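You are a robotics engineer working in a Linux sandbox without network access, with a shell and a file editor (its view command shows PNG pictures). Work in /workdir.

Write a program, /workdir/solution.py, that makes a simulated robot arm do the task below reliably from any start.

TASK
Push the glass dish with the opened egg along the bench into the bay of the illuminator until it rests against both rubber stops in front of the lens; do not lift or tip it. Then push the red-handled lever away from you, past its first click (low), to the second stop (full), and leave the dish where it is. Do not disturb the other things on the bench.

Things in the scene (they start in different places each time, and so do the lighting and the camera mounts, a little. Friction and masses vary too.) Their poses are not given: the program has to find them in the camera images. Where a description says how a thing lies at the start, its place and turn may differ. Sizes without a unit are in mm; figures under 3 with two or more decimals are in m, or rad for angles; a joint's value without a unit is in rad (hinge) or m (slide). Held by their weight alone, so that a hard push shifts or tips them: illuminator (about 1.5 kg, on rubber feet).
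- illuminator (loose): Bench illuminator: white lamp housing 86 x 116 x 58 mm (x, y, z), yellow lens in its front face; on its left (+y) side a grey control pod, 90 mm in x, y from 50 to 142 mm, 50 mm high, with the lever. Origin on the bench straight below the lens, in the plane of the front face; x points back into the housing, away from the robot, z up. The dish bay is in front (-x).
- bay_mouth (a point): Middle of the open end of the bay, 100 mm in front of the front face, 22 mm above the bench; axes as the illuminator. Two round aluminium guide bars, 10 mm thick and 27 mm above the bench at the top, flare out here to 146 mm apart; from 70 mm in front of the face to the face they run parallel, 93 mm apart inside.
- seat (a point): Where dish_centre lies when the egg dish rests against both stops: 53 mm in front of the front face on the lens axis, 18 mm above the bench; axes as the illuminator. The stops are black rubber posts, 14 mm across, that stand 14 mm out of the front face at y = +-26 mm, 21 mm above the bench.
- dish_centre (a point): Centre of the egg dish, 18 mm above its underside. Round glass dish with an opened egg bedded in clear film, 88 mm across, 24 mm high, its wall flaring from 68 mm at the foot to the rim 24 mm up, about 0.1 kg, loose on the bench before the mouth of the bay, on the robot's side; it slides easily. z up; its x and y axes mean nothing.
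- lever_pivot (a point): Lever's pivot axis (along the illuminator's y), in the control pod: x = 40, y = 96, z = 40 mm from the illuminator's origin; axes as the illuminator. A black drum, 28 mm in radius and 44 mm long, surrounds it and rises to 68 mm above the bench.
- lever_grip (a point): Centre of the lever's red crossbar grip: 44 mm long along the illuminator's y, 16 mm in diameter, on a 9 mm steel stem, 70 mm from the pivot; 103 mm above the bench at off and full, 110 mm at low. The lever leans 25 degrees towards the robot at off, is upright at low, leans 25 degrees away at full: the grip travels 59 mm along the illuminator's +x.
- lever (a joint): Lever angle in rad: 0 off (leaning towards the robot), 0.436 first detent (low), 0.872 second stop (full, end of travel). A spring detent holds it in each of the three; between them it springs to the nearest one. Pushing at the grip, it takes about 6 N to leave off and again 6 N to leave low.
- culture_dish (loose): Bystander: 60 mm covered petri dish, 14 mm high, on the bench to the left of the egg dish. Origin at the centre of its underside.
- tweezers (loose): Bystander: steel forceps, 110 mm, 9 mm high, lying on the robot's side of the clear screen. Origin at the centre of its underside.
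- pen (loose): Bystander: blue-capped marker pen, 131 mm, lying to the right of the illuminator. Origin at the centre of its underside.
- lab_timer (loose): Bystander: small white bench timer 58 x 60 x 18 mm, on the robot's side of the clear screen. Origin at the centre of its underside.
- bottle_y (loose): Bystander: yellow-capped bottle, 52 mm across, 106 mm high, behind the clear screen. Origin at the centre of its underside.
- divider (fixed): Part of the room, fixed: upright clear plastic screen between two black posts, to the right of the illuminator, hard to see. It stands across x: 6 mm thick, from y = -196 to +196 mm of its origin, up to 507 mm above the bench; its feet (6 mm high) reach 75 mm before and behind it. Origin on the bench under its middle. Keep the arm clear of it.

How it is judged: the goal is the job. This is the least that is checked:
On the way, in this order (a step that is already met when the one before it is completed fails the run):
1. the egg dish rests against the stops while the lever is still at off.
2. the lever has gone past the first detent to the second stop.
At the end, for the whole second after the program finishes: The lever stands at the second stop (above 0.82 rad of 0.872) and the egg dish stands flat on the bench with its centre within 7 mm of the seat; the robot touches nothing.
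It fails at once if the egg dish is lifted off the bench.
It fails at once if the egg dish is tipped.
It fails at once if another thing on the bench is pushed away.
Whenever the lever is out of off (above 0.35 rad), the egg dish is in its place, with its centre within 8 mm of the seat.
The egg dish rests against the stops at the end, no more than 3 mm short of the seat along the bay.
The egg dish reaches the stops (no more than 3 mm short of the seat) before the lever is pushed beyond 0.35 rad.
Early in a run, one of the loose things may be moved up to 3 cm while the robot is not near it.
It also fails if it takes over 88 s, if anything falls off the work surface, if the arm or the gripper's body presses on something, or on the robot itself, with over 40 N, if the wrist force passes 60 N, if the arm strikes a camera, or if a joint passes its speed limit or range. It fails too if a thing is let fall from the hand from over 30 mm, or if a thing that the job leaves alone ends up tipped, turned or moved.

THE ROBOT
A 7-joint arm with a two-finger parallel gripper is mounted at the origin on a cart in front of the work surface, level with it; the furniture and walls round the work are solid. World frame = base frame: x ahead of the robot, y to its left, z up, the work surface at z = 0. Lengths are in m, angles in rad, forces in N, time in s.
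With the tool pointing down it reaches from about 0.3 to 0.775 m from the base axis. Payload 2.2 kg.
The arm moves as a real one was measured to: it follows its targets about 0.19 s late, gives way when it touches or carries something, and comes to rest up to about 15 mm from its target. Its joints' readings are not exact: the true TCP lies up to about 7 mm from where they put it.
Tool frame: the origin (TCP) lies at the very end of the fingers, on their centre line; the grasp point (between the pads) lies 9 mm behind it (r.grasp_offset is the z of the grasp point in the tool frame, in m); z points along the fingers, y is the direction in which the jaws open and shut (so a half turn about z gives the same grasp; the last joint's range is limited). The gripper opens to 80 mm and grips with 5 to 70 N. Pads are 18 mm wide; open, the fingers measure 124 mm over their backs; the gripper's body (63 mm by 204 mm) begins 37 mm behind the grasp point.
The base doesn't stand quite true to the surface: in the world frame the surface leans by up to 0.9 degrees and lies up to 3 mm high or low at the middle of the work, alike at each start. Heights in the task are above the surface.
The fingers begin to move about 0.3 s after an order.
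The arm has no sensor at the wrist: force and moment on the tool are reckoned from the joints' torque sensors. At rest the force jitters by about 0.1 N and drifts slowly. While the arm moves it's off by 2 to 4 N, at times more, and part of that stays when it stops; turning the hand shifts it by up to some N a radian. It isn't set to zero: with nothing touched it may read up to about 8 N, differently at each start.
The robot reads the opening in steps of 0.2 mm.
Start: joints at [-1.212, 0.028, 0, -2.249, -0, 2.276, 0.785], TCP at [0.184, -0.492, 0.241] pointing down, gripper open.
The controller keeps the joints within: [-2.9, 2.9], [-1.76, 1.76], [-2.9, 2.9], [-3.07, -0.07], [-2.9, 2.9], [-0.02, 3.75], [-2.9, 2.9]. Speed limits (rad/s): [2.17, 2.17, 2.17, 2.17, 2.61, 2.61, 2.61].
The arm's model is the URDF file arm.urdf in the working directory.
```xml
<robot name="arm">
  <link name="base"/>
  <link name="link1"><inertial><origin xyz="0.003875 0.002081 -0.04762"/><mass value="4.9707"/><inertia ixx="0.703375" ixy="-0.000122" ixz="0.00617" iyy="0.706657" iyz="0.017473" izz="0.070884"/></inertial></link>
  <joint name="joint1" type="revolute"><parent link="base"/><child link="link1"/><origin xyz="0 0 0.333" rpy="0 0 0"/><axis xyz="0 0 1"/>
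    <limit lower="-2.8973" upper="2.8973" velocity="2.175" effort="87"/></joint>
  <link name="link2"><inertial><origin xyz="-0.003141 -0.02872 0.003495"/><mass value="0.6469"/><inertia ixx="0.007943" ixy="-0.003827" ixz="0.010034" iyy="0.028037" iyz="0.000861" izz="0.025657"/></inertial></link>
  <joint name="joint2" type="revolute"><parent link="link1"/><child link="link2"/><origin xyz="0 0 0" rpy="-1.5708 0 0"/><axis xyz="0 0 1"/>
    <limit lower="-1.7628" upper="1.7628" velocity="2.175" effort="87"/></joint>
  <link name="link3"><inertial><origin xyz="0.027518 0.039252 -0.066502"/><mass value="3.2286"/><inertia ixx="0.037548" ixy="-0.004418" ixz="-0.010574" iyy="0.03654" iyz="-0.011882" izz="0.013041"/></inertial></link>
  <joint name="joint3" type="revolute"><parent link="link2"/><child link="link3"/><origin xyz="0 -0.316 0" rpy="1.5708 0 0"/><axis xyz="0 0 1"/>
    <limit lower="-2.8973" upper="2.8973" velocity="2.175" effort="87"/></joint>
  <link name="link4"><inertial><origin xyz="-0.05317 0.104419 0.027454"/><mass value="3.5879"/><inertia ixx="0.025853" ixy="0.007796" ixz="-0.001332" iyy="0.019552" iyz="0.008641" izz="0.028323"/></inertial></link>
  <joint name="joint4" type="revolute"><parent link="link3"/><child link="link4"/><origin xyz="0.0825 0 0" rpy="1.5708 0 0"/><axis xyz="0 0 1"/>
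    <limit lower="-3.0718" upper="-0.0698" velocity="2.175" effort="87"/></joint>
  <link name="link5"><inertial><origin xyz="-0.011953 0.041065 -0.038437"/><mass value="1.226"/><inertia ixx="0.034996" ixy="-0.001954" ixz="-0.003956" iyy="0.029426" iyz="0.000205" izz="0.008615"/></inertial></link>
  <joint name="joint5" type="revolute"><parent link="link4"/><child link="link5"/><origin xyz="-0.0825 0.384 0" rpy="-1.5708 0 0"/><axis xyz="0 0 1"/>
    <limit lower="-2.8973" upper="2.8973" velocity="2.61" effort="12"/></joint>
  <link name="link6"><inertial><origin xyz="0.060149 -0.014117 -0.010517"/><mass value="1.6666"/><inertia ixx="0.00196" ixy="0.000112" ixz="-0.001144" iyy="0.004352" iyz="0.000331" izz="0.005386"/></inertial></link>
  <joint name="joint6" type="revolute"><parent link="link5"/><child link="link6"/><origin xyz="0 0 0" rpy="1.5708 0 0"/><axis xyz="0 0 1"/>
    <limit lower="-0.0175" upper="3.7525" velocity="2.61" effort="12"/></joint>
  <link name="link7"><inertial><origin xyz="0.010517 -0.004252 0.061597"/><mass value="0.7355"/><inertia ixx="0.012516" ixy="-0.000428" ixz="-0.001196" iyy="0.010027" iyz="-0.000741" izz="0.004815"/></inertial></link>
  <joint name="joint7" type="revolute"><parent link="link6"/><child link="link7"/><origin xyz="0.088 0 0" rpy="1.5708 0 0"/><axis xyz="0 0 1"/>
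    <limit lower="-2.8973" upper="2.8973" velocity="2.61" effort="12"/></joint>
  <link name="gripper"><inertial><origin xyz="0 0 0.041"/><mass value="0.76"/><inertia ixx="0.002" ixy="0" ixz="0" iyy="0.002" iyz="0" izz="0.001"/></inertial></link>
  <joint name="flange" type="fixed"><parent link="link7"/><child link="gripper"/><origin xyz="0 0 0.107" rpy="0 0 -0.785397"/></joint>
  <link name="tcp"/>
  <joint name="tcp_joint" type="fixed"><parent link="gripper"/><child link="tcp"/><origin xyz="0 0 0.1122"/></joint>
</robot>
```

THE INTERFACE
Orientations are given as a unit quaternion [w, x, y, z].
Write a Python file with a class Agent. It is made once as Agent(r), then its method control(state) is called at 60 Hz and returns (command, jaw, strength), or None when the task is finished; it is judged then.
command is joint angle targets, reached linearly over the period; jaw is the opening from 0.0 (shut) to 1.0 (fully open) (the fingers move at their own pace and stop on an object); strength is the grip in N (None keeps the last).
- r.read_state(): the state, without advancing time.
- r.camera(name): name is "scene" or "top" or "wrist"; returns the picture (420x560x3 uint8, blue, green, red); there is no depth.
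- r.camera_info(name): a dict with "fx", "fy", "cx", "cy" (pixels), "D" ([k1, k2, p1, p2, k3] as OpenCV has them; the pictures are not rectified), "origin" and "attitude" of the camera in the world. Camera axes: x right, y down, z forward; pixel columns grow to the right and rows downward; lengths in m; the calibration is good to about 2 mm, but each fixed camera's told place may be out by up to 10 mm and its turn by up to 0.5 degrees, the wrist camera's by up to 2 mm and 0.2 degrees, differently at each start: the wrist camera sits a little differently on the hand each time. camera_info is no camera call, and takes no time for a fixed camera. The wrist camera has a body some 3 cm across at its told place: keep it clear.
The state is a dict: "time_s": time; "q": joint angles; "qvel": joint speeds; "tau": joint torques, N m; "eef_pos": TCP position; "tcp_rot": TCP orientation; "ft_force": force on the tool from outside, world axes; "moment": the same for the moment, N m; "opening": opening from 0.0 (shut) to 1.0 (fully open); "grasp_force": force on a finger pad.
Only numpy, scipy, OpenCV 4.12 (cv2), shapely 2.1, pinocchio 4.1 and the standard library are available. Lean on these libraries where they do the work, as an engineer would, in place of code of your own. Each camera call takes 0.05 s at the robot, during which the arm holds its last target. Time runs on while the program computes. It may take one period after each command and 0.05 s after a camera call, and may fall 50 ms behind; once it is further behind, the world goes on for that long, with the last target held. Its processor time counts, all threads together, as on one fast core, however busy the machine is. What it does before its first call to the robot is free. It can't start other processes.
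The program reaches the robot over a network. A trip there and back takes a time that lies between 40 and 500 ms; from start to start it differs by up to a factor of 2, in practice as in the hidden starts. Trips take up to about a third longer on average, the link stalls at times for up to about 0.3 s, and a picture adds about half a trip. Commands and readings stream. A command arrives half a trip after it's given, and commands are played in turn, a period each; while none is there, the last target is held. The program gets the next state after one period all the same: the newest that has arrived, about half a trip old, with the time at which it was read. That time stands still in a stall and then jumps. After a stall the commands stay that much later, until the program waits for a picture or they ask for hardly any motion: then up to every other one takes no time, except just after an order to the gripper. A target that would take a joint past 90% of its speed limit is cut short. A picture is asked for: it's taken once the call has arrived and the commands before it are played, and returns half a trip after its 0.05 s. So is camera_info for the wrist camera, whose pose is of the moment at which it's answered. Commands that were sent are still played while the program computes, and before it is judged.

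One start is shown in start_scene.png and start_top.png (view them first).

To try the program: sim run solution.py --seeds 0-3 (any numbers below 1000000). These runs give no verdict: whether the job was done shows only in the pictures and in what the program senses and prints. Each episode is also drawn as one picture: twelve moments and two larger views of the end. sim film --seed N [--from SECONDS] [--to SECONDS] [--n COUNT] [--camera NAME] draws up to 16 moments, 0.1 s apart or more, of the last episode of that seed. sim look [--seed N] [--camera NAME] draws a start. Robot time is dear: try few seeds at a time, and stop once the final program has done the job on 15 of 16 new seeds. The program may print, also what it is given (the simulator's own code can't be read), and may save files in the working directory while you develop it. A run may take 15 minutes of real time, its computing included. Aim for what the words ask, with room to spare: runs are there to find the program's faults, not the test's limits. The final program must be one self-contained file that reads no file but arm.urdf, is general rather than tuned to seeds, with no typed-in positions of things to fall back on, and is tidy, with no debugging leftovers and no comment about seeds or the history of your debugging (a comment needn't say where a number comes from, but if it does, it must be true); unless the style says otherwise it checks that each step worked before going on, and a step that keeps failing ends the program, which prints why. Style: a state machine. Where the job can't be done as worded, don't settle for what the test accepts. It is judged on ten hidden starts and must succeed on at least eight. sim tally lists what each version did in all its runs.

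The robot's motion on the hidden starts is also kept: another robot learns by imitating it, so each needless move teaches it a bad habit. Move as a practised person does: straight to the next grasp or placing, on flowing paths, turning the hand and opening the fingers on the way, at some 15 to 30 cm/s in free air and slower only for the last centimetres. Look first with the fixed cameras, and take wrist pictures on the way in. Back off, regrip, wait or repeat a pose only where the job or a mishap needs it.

View /workdir/start_scene.png

View /workdir/start_top.png

```bash
cd /workdir; ls -la; sim --help; sim run --help; sim look --help; sim film --help; nproc; python --version
```

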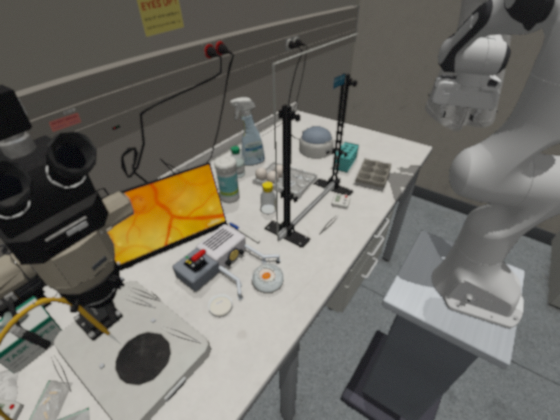

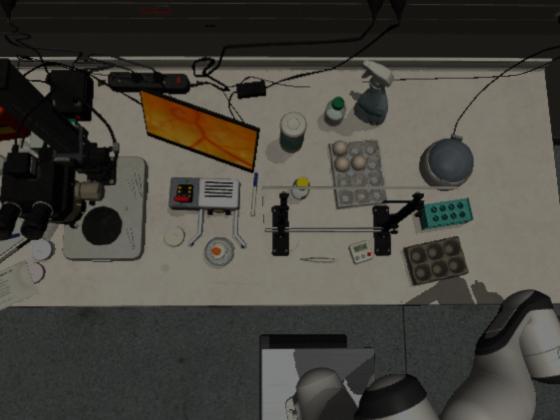

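```text
total 592
drwxr-xr-x  3 agent agent   4096 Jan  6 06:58 .
drwxr-xr-x 23 root  root    4096 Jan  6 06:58 ..
-rw-r--r--  1 agent agent   3571 Jan  1  1970 arm.urdf
drwxr-xr-x  2 agent agent   4096 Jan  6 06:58 pics
-rw-r--r--  1 agent agent 310795 Jan  1  1970 start_scene.png
-rw-r--r--  1 agent agent 277713 Jan  1  1970 start_top.png
usage: sim [-h] {run,look,film,tally} ...

positional arguments:
  {run,look,film,tally}

options:
  -h, --help            show this help message and exit
usage: sim run [-h] [--seeds SEEDS] [--film] program

positional arguments:
  program

options:
  -h, --help     show this help message and exit
  --seeds SEEDS
  --film
usage: sim look [-h] [--seed SEED] [--camera CAMERA]

options:
  -h, --help       show this help message and exit
  --seed SEED
  --camera CAMERA
usage: sim film [-h] [--seed SEED] [--from START] [--to STOP] [--n N]
                [--camera CAMERA]

options:
  -h, --help       show this help message and exit
  --seed SEED
  --from START
  --to STOP
  --n N
  --camera CAMERA
4
Python 3.13.15
```

```bash
cd /workdir; mkdir -p d; cat > probe.py <<'E'
import numpy as np, cv2, pickle, os, time
class Agent:
    def __init__(s,r):
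        s.r=r
        d={}
        for n in ['scene','top','wrist']:
            d[n]=(r.camera(n),r.camera_info(n)); print(n,d[n][1], r.read_state()['time_s'])
        d['s']=r.read_state(); print(d['s'], r.grasp_offset, dir(r))
        k=len([f for f in os.listdir('/workdir/d') if f.startswith('p')])
        pickle.dump(d,open(f'/workdir/d/p{k}_{os.getpid()}.pkl','wb'))
    def control(s,st): return None
E
sim run probe.py --seeds 0-5; ls d pics; sim tally
```

```text
seed 0: ran (3.48 s)
  peaks (forces smoothed over 0.04 s; joint_speed as a share of its limit): {'wrist_N': 0.09, 'joint_speed': 0.0}
  printed:
    scene {'fx': 308.3006709969575, 'fy': 308.3006709969575, 'cx': 276.51552631976136, 'cy': 212.6497677872413, 'D': array([-0.06542201,  0.        ,  0.        ,  0.        ,  0.        ]), 'origin': array([0.07993427, 0.63150369, 0.66892671]), 'attitude': array([ 0.13579232, -0.27668587,  0.87080257, -0.38302513])} 0.4083
    top {'fx': 519.7250447506259, 'fy': 519.7250447506259, 'cx': 277.76780430337527, 'cy': 216.75671834377215, 'D': array([-0.01524473,  0.        ,  0.        ,  0.        ,  0.        ]), 'origin': array([0.2333995 , 0.14192083, 1.49015943]), 'attitude': array([ 0.06955357, -0.70358377,  0.70407521, -0.06640993])} 1.0333
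    wrist {'fx': 293.43708992380414, 'fy': 293.43708992380414, 'cx': 280.737500128964, 'cy': 213.8032692548306, 'D': array([-0.02194162,  0.        ,  0.        ,  0.        ,  0.        ]), 'origin': array([ 0.20479521, -0.56678732,  0.33515409]), 'attitude': array([-0.0317931 , -0.17527656,  0.968041  ,  0.17653316])} 2.0167
    {'time_s': 2.0167, 'q': array([-1.21209046e+00,  2.66568106e-02,  4.05614547e-04, -2.24809682e+00,
           -2.57587395e-06,  2.27644047e+00,  7.85400298e-01]), 'qvel': array([ 0.00024305,  0.00147159, -0.00036655, -0.00089513,  0.0007452 ,
            0.00224966,  0.00014623]), 'tau': array([ -2.10934934, -31.69177855,  -2.18136747,  23.96880265,
             0.2220595 ,   3.28433096,   0.07400749]), 'eef_pos': array([ 0.18464085, -0.49186388,  0.24198632]), 'tcp_rot': array([ 4.76653173e-04,  8.22021868e-01, -5.69455298e-01,  6.95833171e-04]), 'ft_force': array([ 2.69034039,  3.02020647, -5.04050064]), 'moment': array([ 0.48781408, -0.21666295,  0.13032646]), 'grasp_force': 0.0, 'opening': 0.99927950310559} -0.0088 ['MotionError', '__class__', '__delattr__', '__dict__', '__dir__', '__doc__', '__eq__', '__format__', '__ge__', '__getattribute__', '__getstate__', '__gt__', '__hash__', '__init__', '__init_subclass__', '__le__', '__lt__', '__module__', '__ne__', '__new__', '__reduce__', '__reduce_ex__', '__repr__', '__setattr__', '__sizeof__', '__str__', '__subclasshook__', '__weakref__', 'camera', 'camera_info', 'grasp_offset', 'read_state']
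seed 1: ran (2.99 s)
  peaks (forces smoothed over 0.04 s; joint_speed as a share of its limit): {'wrist_N': 0.09, 'joint_speed': 0.0}
  printed:
    scene {'fx': 308.3006709969575, 'fy': 308.3006709969575, 'cx': 276.51552631976136, 'cy': 212.6497677872413, 'D': array([-0.06542201,  0.        ,  0.        ,  0.        ,  0.        ]), 'origin': array([0.09783707, 0.65106393, 0.66791138]), 'attitude': array([ 0.14162655, -0.30537864,  0.86100331, -0.3812599 ])} 0.325
    top {'fx': 519.7250447506259, 'fy': 519.7250447506259, 'cx': 277.76780430337527, 'cy': 216.75671834377215, 'D': array([-0.01524473,  0.        ,  0.        ,  0.        ,  0.        ]), 'origin': array([0.22823736, 0.13278975, 1.48243483]), 'attitude': array([ 0.06182417, -0.69765824,  0.71136172, -0.05844014])} 0.7833
    wrist {'fx': 293.43708992380414, 'fy': 293.43708992380414, 'cx': 280.737500128964, 'cy': 213.8032692548306, 'D': array([-0.02194162,  0.        ,  0.        ,  0.        ,  0.        ]), 'origin': array([ 0.20479358, -0.56678785,  0.33515532]), 'attitude': array([-0.03179308, -0.17527647,  0.968041  ,  0.17653324])} 1.55
    {'time_s': 1.55, 'q': array([-1.21209206e+00,  2.66527056e-02,  4.07335801e-04, -2.24809502e+00,
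            2.06727695e-06,  2.27643954e+00,  7.85400067e-01]), 'qvel': array([-0.00025872, -0.0007162 , -0.00017309, -0.00037771, -0.00131459,
           -0.00114621, -0.00139238]), 'tau': array([ 6.08180718e-01, -2.94122995e+01,  6.91774384e-01,  2.03130044e+01,
            5.11316350e-01,  1.96363726e+00, -2.82165905e-02]), 'eef_pos': array([ 0.18464171, -0.49186452,  0.24198918]), 'tcp_rot': array([ 4.76597926e-04,  8.22021111e-01, -5.69456387e-01,  6.98897660e-04]), 'ft_force': array([ 0.05338975, -3.98178948, -1.14347933]), 'moment': array([ 0.00841678, -0.00738749, -0.02984498]), 'grasp_force': 0.0, 'opening': 0.99927950310559} -0.0088 ['MotionError', '__class__', '__delattr__', '__dict__', '__dir__', '__doc__', '__eq__', '__format__', '__ge__', '__getattribute__', '__getstate__', '__gt__', '__hash__', '__init__', '__init_subclass__', '__le__', '__lt__', '__module__', '__ne__', '__new__', '__reduce__', '__reduce_ex__', '__repr__', '__setattr__', '__sizeof__', '__str__', '__subclasshook__', '__weakref__', 'camera', 'camera_info', 'grasp_offset', 'read_state']
seed 2: ran (3.96 s)
  peaks (forces smoothed over 0.04 s; joint_speed as a share of its limit): {'wrist_N': 0.09, 'joint_speed': 0.0}
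  printed:
    scene {'fx': 308.3006709969575, 'fy': 308.3006709969575, 'cx': 276.51552631976136, 'cy': 212.6497677872413, 'D': array([-0.06542201,  0.        ,  0.        ,  0.        ,  0.        ]), 'origin': array([0.07398227, 0.63439678, 0.67356499]), 'attitude': array([ 0.13538234, -0.29956818,  0.8642944 , -0.38069111])} 0.475
    top {'fx': 519.7250447506259, 'fy': 519.7250447506259, 'cx': 277.76780430337527, 'cy': 216.75671834377215, 'D': array([-0.01524473,  0.        ,  0.        ,  0.        ,  0.        ]), 'origin': array([0.21797804, 0.12313764, 1.51569965]), 'attitude': array([ 0.07168543, -0.6928726 ,  0.71475392, -0.06257463])} 1.175
    wrist {'fx': 293.43708992380414, 'fy': 293.43708992380414, 'cx': 280.737500128964, 'cy': 213.8032692548306, 'D': array([-0.02194162,  0.        ,  0.        ,  0.        ,  0.        ]), 'origin': array([ 0.20479191, -0.56678789,  0.33515684]), 'attitude': array([-0.03179311, -0.17527666,  0.96804098,  0.17653317])} 2.3417
    {'time_s': 2.3417, 'q': array([-1.21208821e+00,  2.66570404e-02,  4.05699798e-04, -2.24809701e+00,
           -1.95371083e-06,  2.27644139e+00,  7.85403031e-01]), 'qvel': array([-7.49912874e-04,  2.12384077e-04, -1.53061164e-04,  1.22693301e-03,
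           -2.34257038e-04, -1.42265101e-03,  8.68828303e-05]), 'tau': array([ 3.02158220e-02, -3.11186070e+01,  2.72861330e-02,  2.26481498e+01,
            2.47715943e-01,  2.56768010e+00,  5.48227786e-02]), 'eef_pos': array([ 0.1846421 , -0.49186352,  0.2419862 ]), 'tcp_rot': array([ 4.76597501e-04,  8.22021642e-01, -5.69455625e-01,  6.96174766e-04]), 'ft_force': array([-0.24095795, -0.69702806, -4.51274788]), 'moment': array([ 0.1259498 , -0.34552804,  0.06073869]), 'grasp_force': 0.0, 'opening': 0.99927950310559} -0.0088 ['MotionError', '__class__', '__delattr__', '__dict__', '__dir__', '__doc__', '__eq__', '__format__', '__ge__', '__getattribute__', '__getstate__', '__gt__', '__hash__', '__init__', '__init_subclass__', '__le__', '__lt__', '__module__', '__ne__', '__new__', '__reduce__', '__reduce_ex__', '__repr__', '__setattr__', '__sizeof__', '__str__', '__subclasshook__', '__weakref__', 'camera', 'camera_info', 'grasp_offset', 'read_state']
seed 3: ran (2.86 s)
  peaks (forces smoothed over 0.04 s; joint_speed as a share of its limit): {'wrist_N': 0.09, 'joint_speed': 0.0}
  printed:
    scene {'fx': 308.3006709969575, 'fy': 308.3006709969575, 'cx': 276.51552631976136, 'cy': 212.6497677872413, 'D': array([-0.06542201,  0.        ,  0.        ,  0.        ,  0.        ]), 'origin': array([0.08483156, 0.64694664, 0.67821186]), 'attitude': array([ 0.13253258, -0.31265842,  0.85866547, -0.38389248])} 0.325
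    top {'fx': 519.7250447506259, 'fy': 519.7250447506259, 'cx': 277.76780430337527, 'cy': 216.75671834377215, 'D': array([-0.01524473,  0.        ,  0.        ,  0.        ,  0.        ]), 'origin': array([0.23276963, 0.12299869, 1.5097885 ]), 'attitude': array([ 0.06505964, -0.69977803,  0.70888314, -0.0596879 ])} 0.7417
    wrist {'fx': 293.43708992380414, 'fy': 293.43708992380414, 'cx': 280.737500128964, 'cy': 213.8032692548306, 'D': array([-0.02194162,  0.        ,  0.        ,  0.        ,  0.        ]), 'origin': array([ 0.20479416, -0.56678697,  0.33515499]), 'attitude': array([-0.03179315, -0.17527667,  0.96804098,  0.17653312])} 1.4333
    {'time_s': 1.4333, 'q': array([-1.21209259e+00,  2.66556270e-02,  4.03737387e-04, -2.24809451e+00,
            1.33702664e-06,  2.27643729e+00,  7.85399210e-01]), 'qvel': array([-0.0018323 ,  0.0002635 ,  0.00057436,  0.00077951,  0.00033965,
            0.0010828 , -0.00047622]), 'tau': array([ -1.19116919, -27.79324919,  -1.1967943 ,  20.03116884,
             0.39440817,   2.04948744,   0.06837857]), 'eef_pos': array([ 0.18463941, -0.4918648 ,  0.24198766]), 'tcp_rot': array([ 4.75538627e-04,  8.22020318e-01, -5.69457535e-01,  6.96793259e-04]), 'ft_force': array([1.70128769, 0.76679525, 1.69328208]), 'moment': array([-0.02779239, -0.11370755,  0.08661604]), 'grasp_force': 0.0, 'opening': 0.99927950310559} -0.0088 ['MotionError', '__class__', '__delattr__', '__dict__', '__dir__', '__doc__', '__eq__', '__format__', '__ge__', '__getattribute__', '__getstate__', '__gt__', '__hash__', '__init__', '__init_subclass__', '__le__', '__lt__', '__module__', '__ne__', '__new__', '__reduce__', '__reduce_ex__', '__repr__', '__setattr__', '__sizeof__', '__str__', '__subclasshook__', '__weakref__', 'camera', 'camera_info', 'grasp_offset', 'read_state']
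seed 4: ran (3.18 s)
  peaks (forces smoothed over 0.04 s; joint_speed as a share of its limit): {'wrist_N': 0.09, 'joint_speed': 0.0}
  printed:
    scene {'fx': 308.3006709969575, 'fy': 308.3006709969575, 'cx': 276.51552631976136, 'cy': 212.6497677872413, 'D': array([-0.06542201,  0.        ,  0.        ,  0.        ,  0.        ]), 'origin': array([0.09087534, 0.65644768, 0.69317259]), 'attitude': array([ 0.13029192, -0.3000535 ,  0.8649411 , -0.38061634])} 0.3333
    top {'fx': 519.7250447506259, 'fy': 519.7250447506259, 'cx': 277.76780430337527, 'cy': 216.75671834377215, 'D': array([-0.01524473,  0.        ,  0.        ,  0.        ,  0.        ]), 'origin': array([0.23125358, 0.13044896, 1.47727254]), 'attitude': array([ 0.06898584, -0.69115648,  0.71618097, -0.06803304])} 0.9333
    wrist {'fx': 293.43708992380414, 'fy': 293.43708992380414, 'cx': 280.737500128964, 'cy': 213.8032692548306, 'D': array([-0.02194162,  0.        ,  0.        ,  0.        ,  0.        ]), 'origin': array([ 0.20479364, -0.56678831,  0.33515545]), 'attitude': array([-0.03179309, -0.17527662,  0.96804098,  0.17653319])} 1.75
    {'time_s': 1.75, 'q': array([-1.21209063e+00,  2.66585527e-02,  4.04906090e-04, -2.24809947e+00,
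            5.12309941e-07,  2.27644004e+00,  7.85399297e-01]), 'qvel': array([-0.00103961,  0.00168115, -0.0017267 ,  0.00078296,  0.00028947,
           -0.00059871,  0.0011172 ]), 'tau': array([  2.38816438, -29.3745851 ,   2.40114699,  21.6136354 ,
             1.29492767,   2.46791535,   0.19130653]), 'eef_pos': array([ 0.18464027, -0.49186269,  0.24198421]), 'tcp_rot': array([ 4.74320508e-04,  8.22021337e-01, -5.69456068e-01,  6.94514037e-04]), 'ft_force': array([-5.14924364, -1.099385  , -1.11194375]), 'moment': array([-0.19497068,  0.72675385,  0.23180105]), 'grasp_force': 0.0, 'opening': 0.99927950310559} -0.0088 ['MotionError', '__class__', '__delattr__', '__dict__', '__dir__', '__doc__', '__eq__', '__format__', '__ge__', '__getattribute__', '__getstate__', '__gt__', '__hash__', '__init__', '__init_subclass__', '__le__', '__lt__', '__module__', '__ne__', '__new__', '__reduce__', '__reduce_ex__', '__repr__', '__setattr__', '__sizeof__', '__str__', '__subclasshook__', '__weakref__', 'camera', 'camera_info', 'grasp_offset', 'read_state']
seed 5: ran (2.99 s)
  peaks (forces smoothed over 0.04 s; joint_speed as a share of its limit): {'wrist_N': 0.09, 'joint_speed': 0.0}
  printed:
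    scene {'fx': 308.3006709969575, 'fy': 308.3006709969575, 'cx': 276.51552631976136, 'cy': 212.6497677872413, 'D': array([-0.06542201,  0.        ,  0.        ,  0.        ,  0.        ]), 'origin': array([0.08874615, 0.66169389, 0.6687341 ]), 'attitude': array([ 0.14769583, -0.30175264,  0.85377779, -0.39773706])} 0.4583
    top {'fx': 519.7250447506259, 'fy': 519.7250447506259, 'cx': 277.76780430337527, 'cy': 216.75671834377215, 'D': array([-0.01524473,  0.        ,  0.        ,  0.        ,  0.        ]), 'origin': array([0.20689396, 0.12970788, 1.50842422]), 'attitude': array([ 0.07264795, -0.68923387,  0.71762171, -0.06854217])} 0.8917
    wrist {'fx': 293.43708992380414, 'fy': 293.43708992380414, 'cx': 280.737500128964, 'cy': 213.8032692548306, 'D': array([-0.02194162,  0.        ,  0.        ,  0.        ,  0.        ]), 'origin': array([ 0.20479283, -0.56678741,  0.33515599]), 'attitude': array([-0.03179313, -0.1752766 ,  0.96804098,  0.17653322])} 1.575
    {'time_s': 1.575, 'q': array([-1.21209224e+00,  2.66590474e-02,  4.07085917e-04, -2.24809571e+00,
            2.33792830e-08,  2.27644245e+00,  7.85402943e-01]), 'qvel': array([-6.68917073e-04,  6.41204034e-05,  1.41967688e-03, -3.69362987e-04,
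           -1.76686843e-04,  2.78472725e-04,  1.79750838e-03]), 'tau': array([  0.99689094, -28.10250084,   1.06670308,  19.03423169,
             0.70657484,   0.75836917,  -0.4969295 ]), 'eef_pos': array([ 0.18464121, -0.49186448,  0.2419858 ]), 'tcp_rot': array([ 4.76065421e-04,  8.22020550e-01, -5.69457201e-01,  6.96760173e-04]), 'ft_force': array([-0.26036352, -3.82709023, -0.86669515]), 'moment': array([-1.32513049,  0.14392903, -0.42796994]), 'grasp_force': 0.0, 'opening': 0.99927950310559} -0.0088 ['MotionError', '__class__', '__delattr__', '__dict__', '__dir__', '__doc__', '__eq__', '__format__', '__ge__', '__getattribute__', '__getstate__', '__gt__', '__hash__', '__init__', '__init_subclass__', '__le__', '__lt__', '__module__', '__ne__', '__new__', '__reduce__', '__reduce_ex__', '__repr__', '__setattr__', '__sizeof__', '__str__', '__subclasshook__', '__weakref__', 'camera', 'camera_info', 'grasp_offset', 'read_state']
6 run
d:
p0_908.pkl
p1_904.pkl
p2_905.pkl
p3_906.pkl
p4_945.pkl
p5_942.pkl

pics:
version 1, probe.py: 6 runs, on seeds 0-5; peak wrist force 0 N, highest fall 0 mm, largest shift of a thing to be left alone 0 mm
The program as it stands hasn't run.
```

```bash
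cd /workdir; cat > v.py <<'E'
import pickle,glob,cv2,numpy as np
fs=sorted(glob.glob('d/p*.pkl'))
T=[];S=[]
for f in fs:
    d=pickle.load(open(f,'rb'))
    T.append(cv2.resize(d['top'][0][140:300,130:330],None,fx=3,fy=3,interpolation=cv2.INTER_CUBIC))
    S.append(cv2.resize(d['scene'][0][180:340,140:340],None,fx=3,fy=3,interpolation=cv2.INTER_CUBIC))
cv2.imwrite('t.png',np.vstack([np.hstack(T[:3]),np.hstack(T[3:6])]))
cv2.imwrite('s.png',np.vstack([np.hstack(S[:3]),np.hstack(S[3:6])]))
cv2.imwrite('w.png',d['wrist'][0])
E
python v.py; sim look --seed 1; ls pics; ls /workdir
```

View /workdir/t.png

View /workdir/s.png

View /workdir/w.png

```text
picture: /workdir/pics/look_1.png
look_1.png
arm.urdf
d
pics
probe.py
s.png
start_scene.png
start_top.png
t.png
v.py
w.png
```

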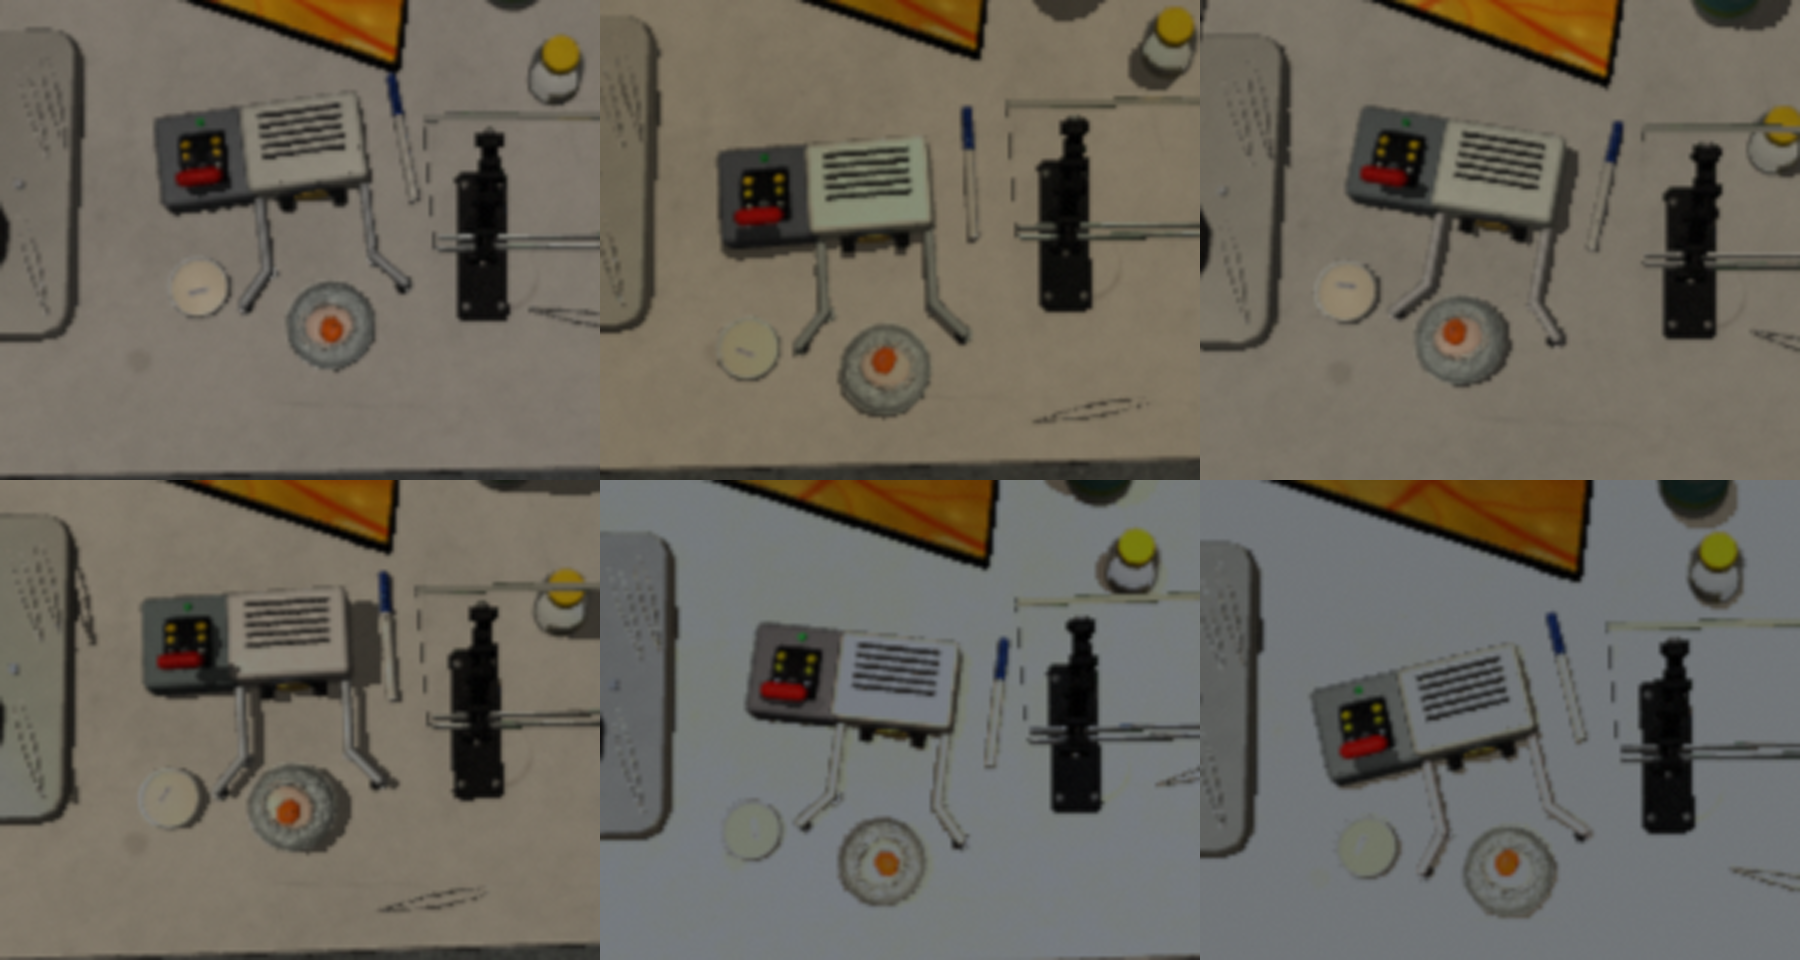

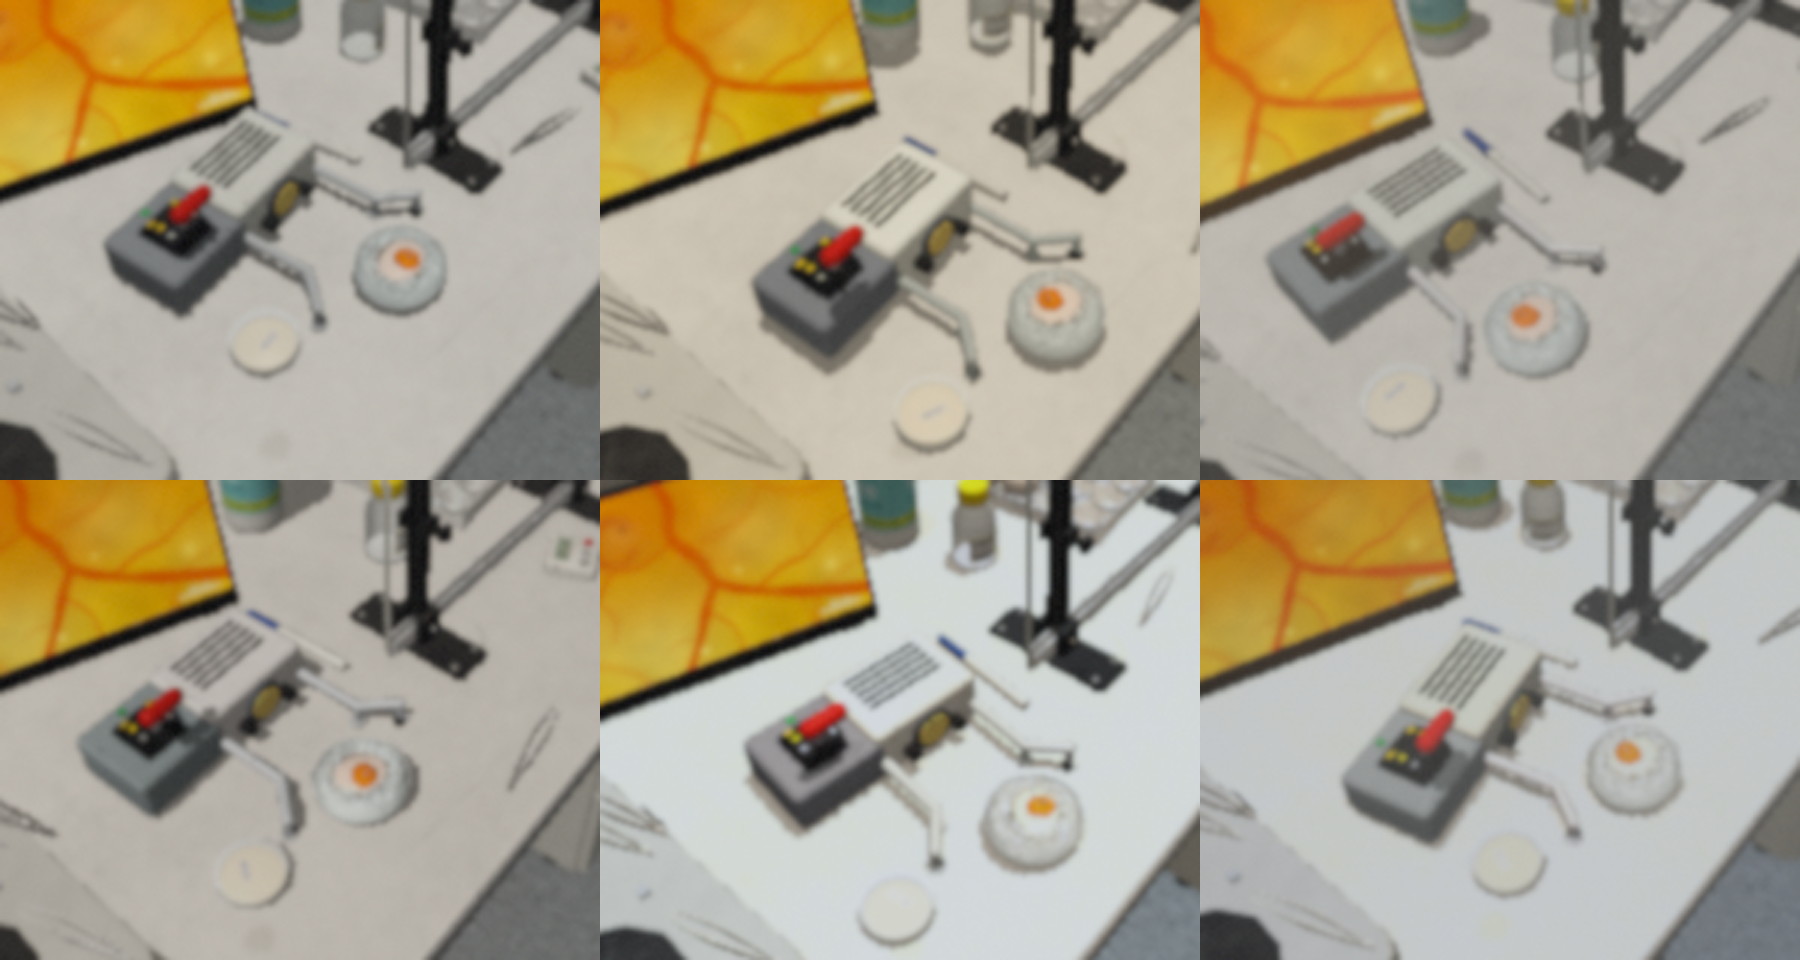

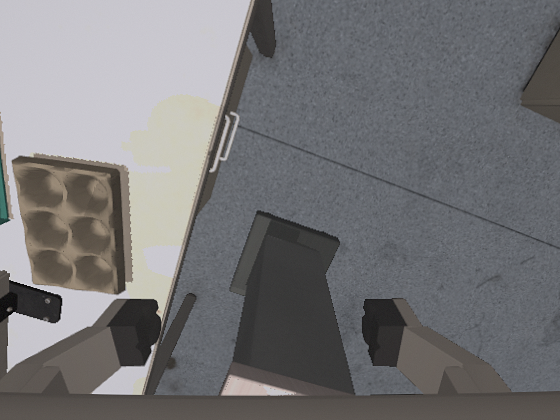

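```bash
cd /workdir; cat > cam.py <<'E'
import numpy as np,cv2
from scipy.spatial.transform import Rotation as Rot
def qm(q): return Rot.from_quat(q,scalar_first=True).as_matrix()
def proj(ci,P):
    P=np.asarray(P,float); p=(P-ci['origin'])@qm(ci['attitude'])
    x=p[...,:2]/p[...,2:]; r2=(x**2).sum(-1,keepdims=True); x=x*(1+ci['D'][0]*r2)
    return x*[ci['fx'],ci['fy']]+[ci['cx'],ci['cy']]
def back(ci,uv,z):
    K=np.array([[ci['fx'],0,ci['cx']],[0,ci['fy'],ci['cy']],[0,0,1]])
    x=cv2.undistortPoints(np.array(uv,float).reshape(-1,1,2),K,ci['D']).reshape(-1,2)
    d=np.c_[x,np.ones(len(x))]@qm(ci['attitude']).T
    return ci['origin']+d*((z-ci['origin'][2])/d[:,2])[:,None]
def ortho(im,ci,z,x0,x1,y0,y1,res):
    X,Y=np.meshgrid(np.arange(x1,x0,-res),np.arange(y1,y0,-res),indexing='ij')
    uv=proj(ci,np.stack([X,Y,0*X+z],-1)).astype(np.float32)
    return cv2.remap(im,uv[...,0],uv[...,1],cv2.INTER_CUBIC)
E
cat > v2.py <<'E'
import pickle,glob
from cam import *
fs=sorted(glob.glob('d/p*.pkl'))
d=pickle.load(open(fs[0],'rb'))
s=d['s'];R=qm(s['tcp_rot']);ci=d['wrist'][1]
print(R.round(3), R.T@(ci['origin']-s['eef_pos']), (R.T@qm(ci['attitude'])).round(4))
o=ortho(*d['top'],0,0.1,1.1,-0.7,0.8,0.001)
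o=cv2.convertScaleAbs(o,alpha=1.6)
for x in np.arange(.1,1.1,.1): cv2.line(o,(0,int((1.1-x)*1000)),(1500,int((1.1-x)*1000)),(255,0,0));cv2.putText(o,'%.1f'%x,(0,int((1.1-x)*1000)),0,.5,(0,255,255))
for y in np.arange(-.7,.8,.1): cv2.line(o,(int((.8-y)*1000),0),(int((.8-y)*1000),1000),(255,0,0));cv2.putText(o,'%.1f'%y,(int((.8-y)*1000),15),0,.5,(0,255,255))
cv2.imwrite('o.png',o)
E
python v2.py
```

View /workdir/o.png

View /workdir/pics/look_1.png

```text
[[ 0.351 -0.936  0.001]
 [-0.936 -0.351 -0.002]
 [ 0.002 -0.    -1.   ]] [ 0.07738322  0.00746011 -0.09303699] [[-9.000e-04 -9.351e-01 -3.545e-01]
 [ 1.000e+00 -7.000e-04 -6.000e-04]
 [ 3.000e-04 -3.545e-01  9.351e-01]]
```

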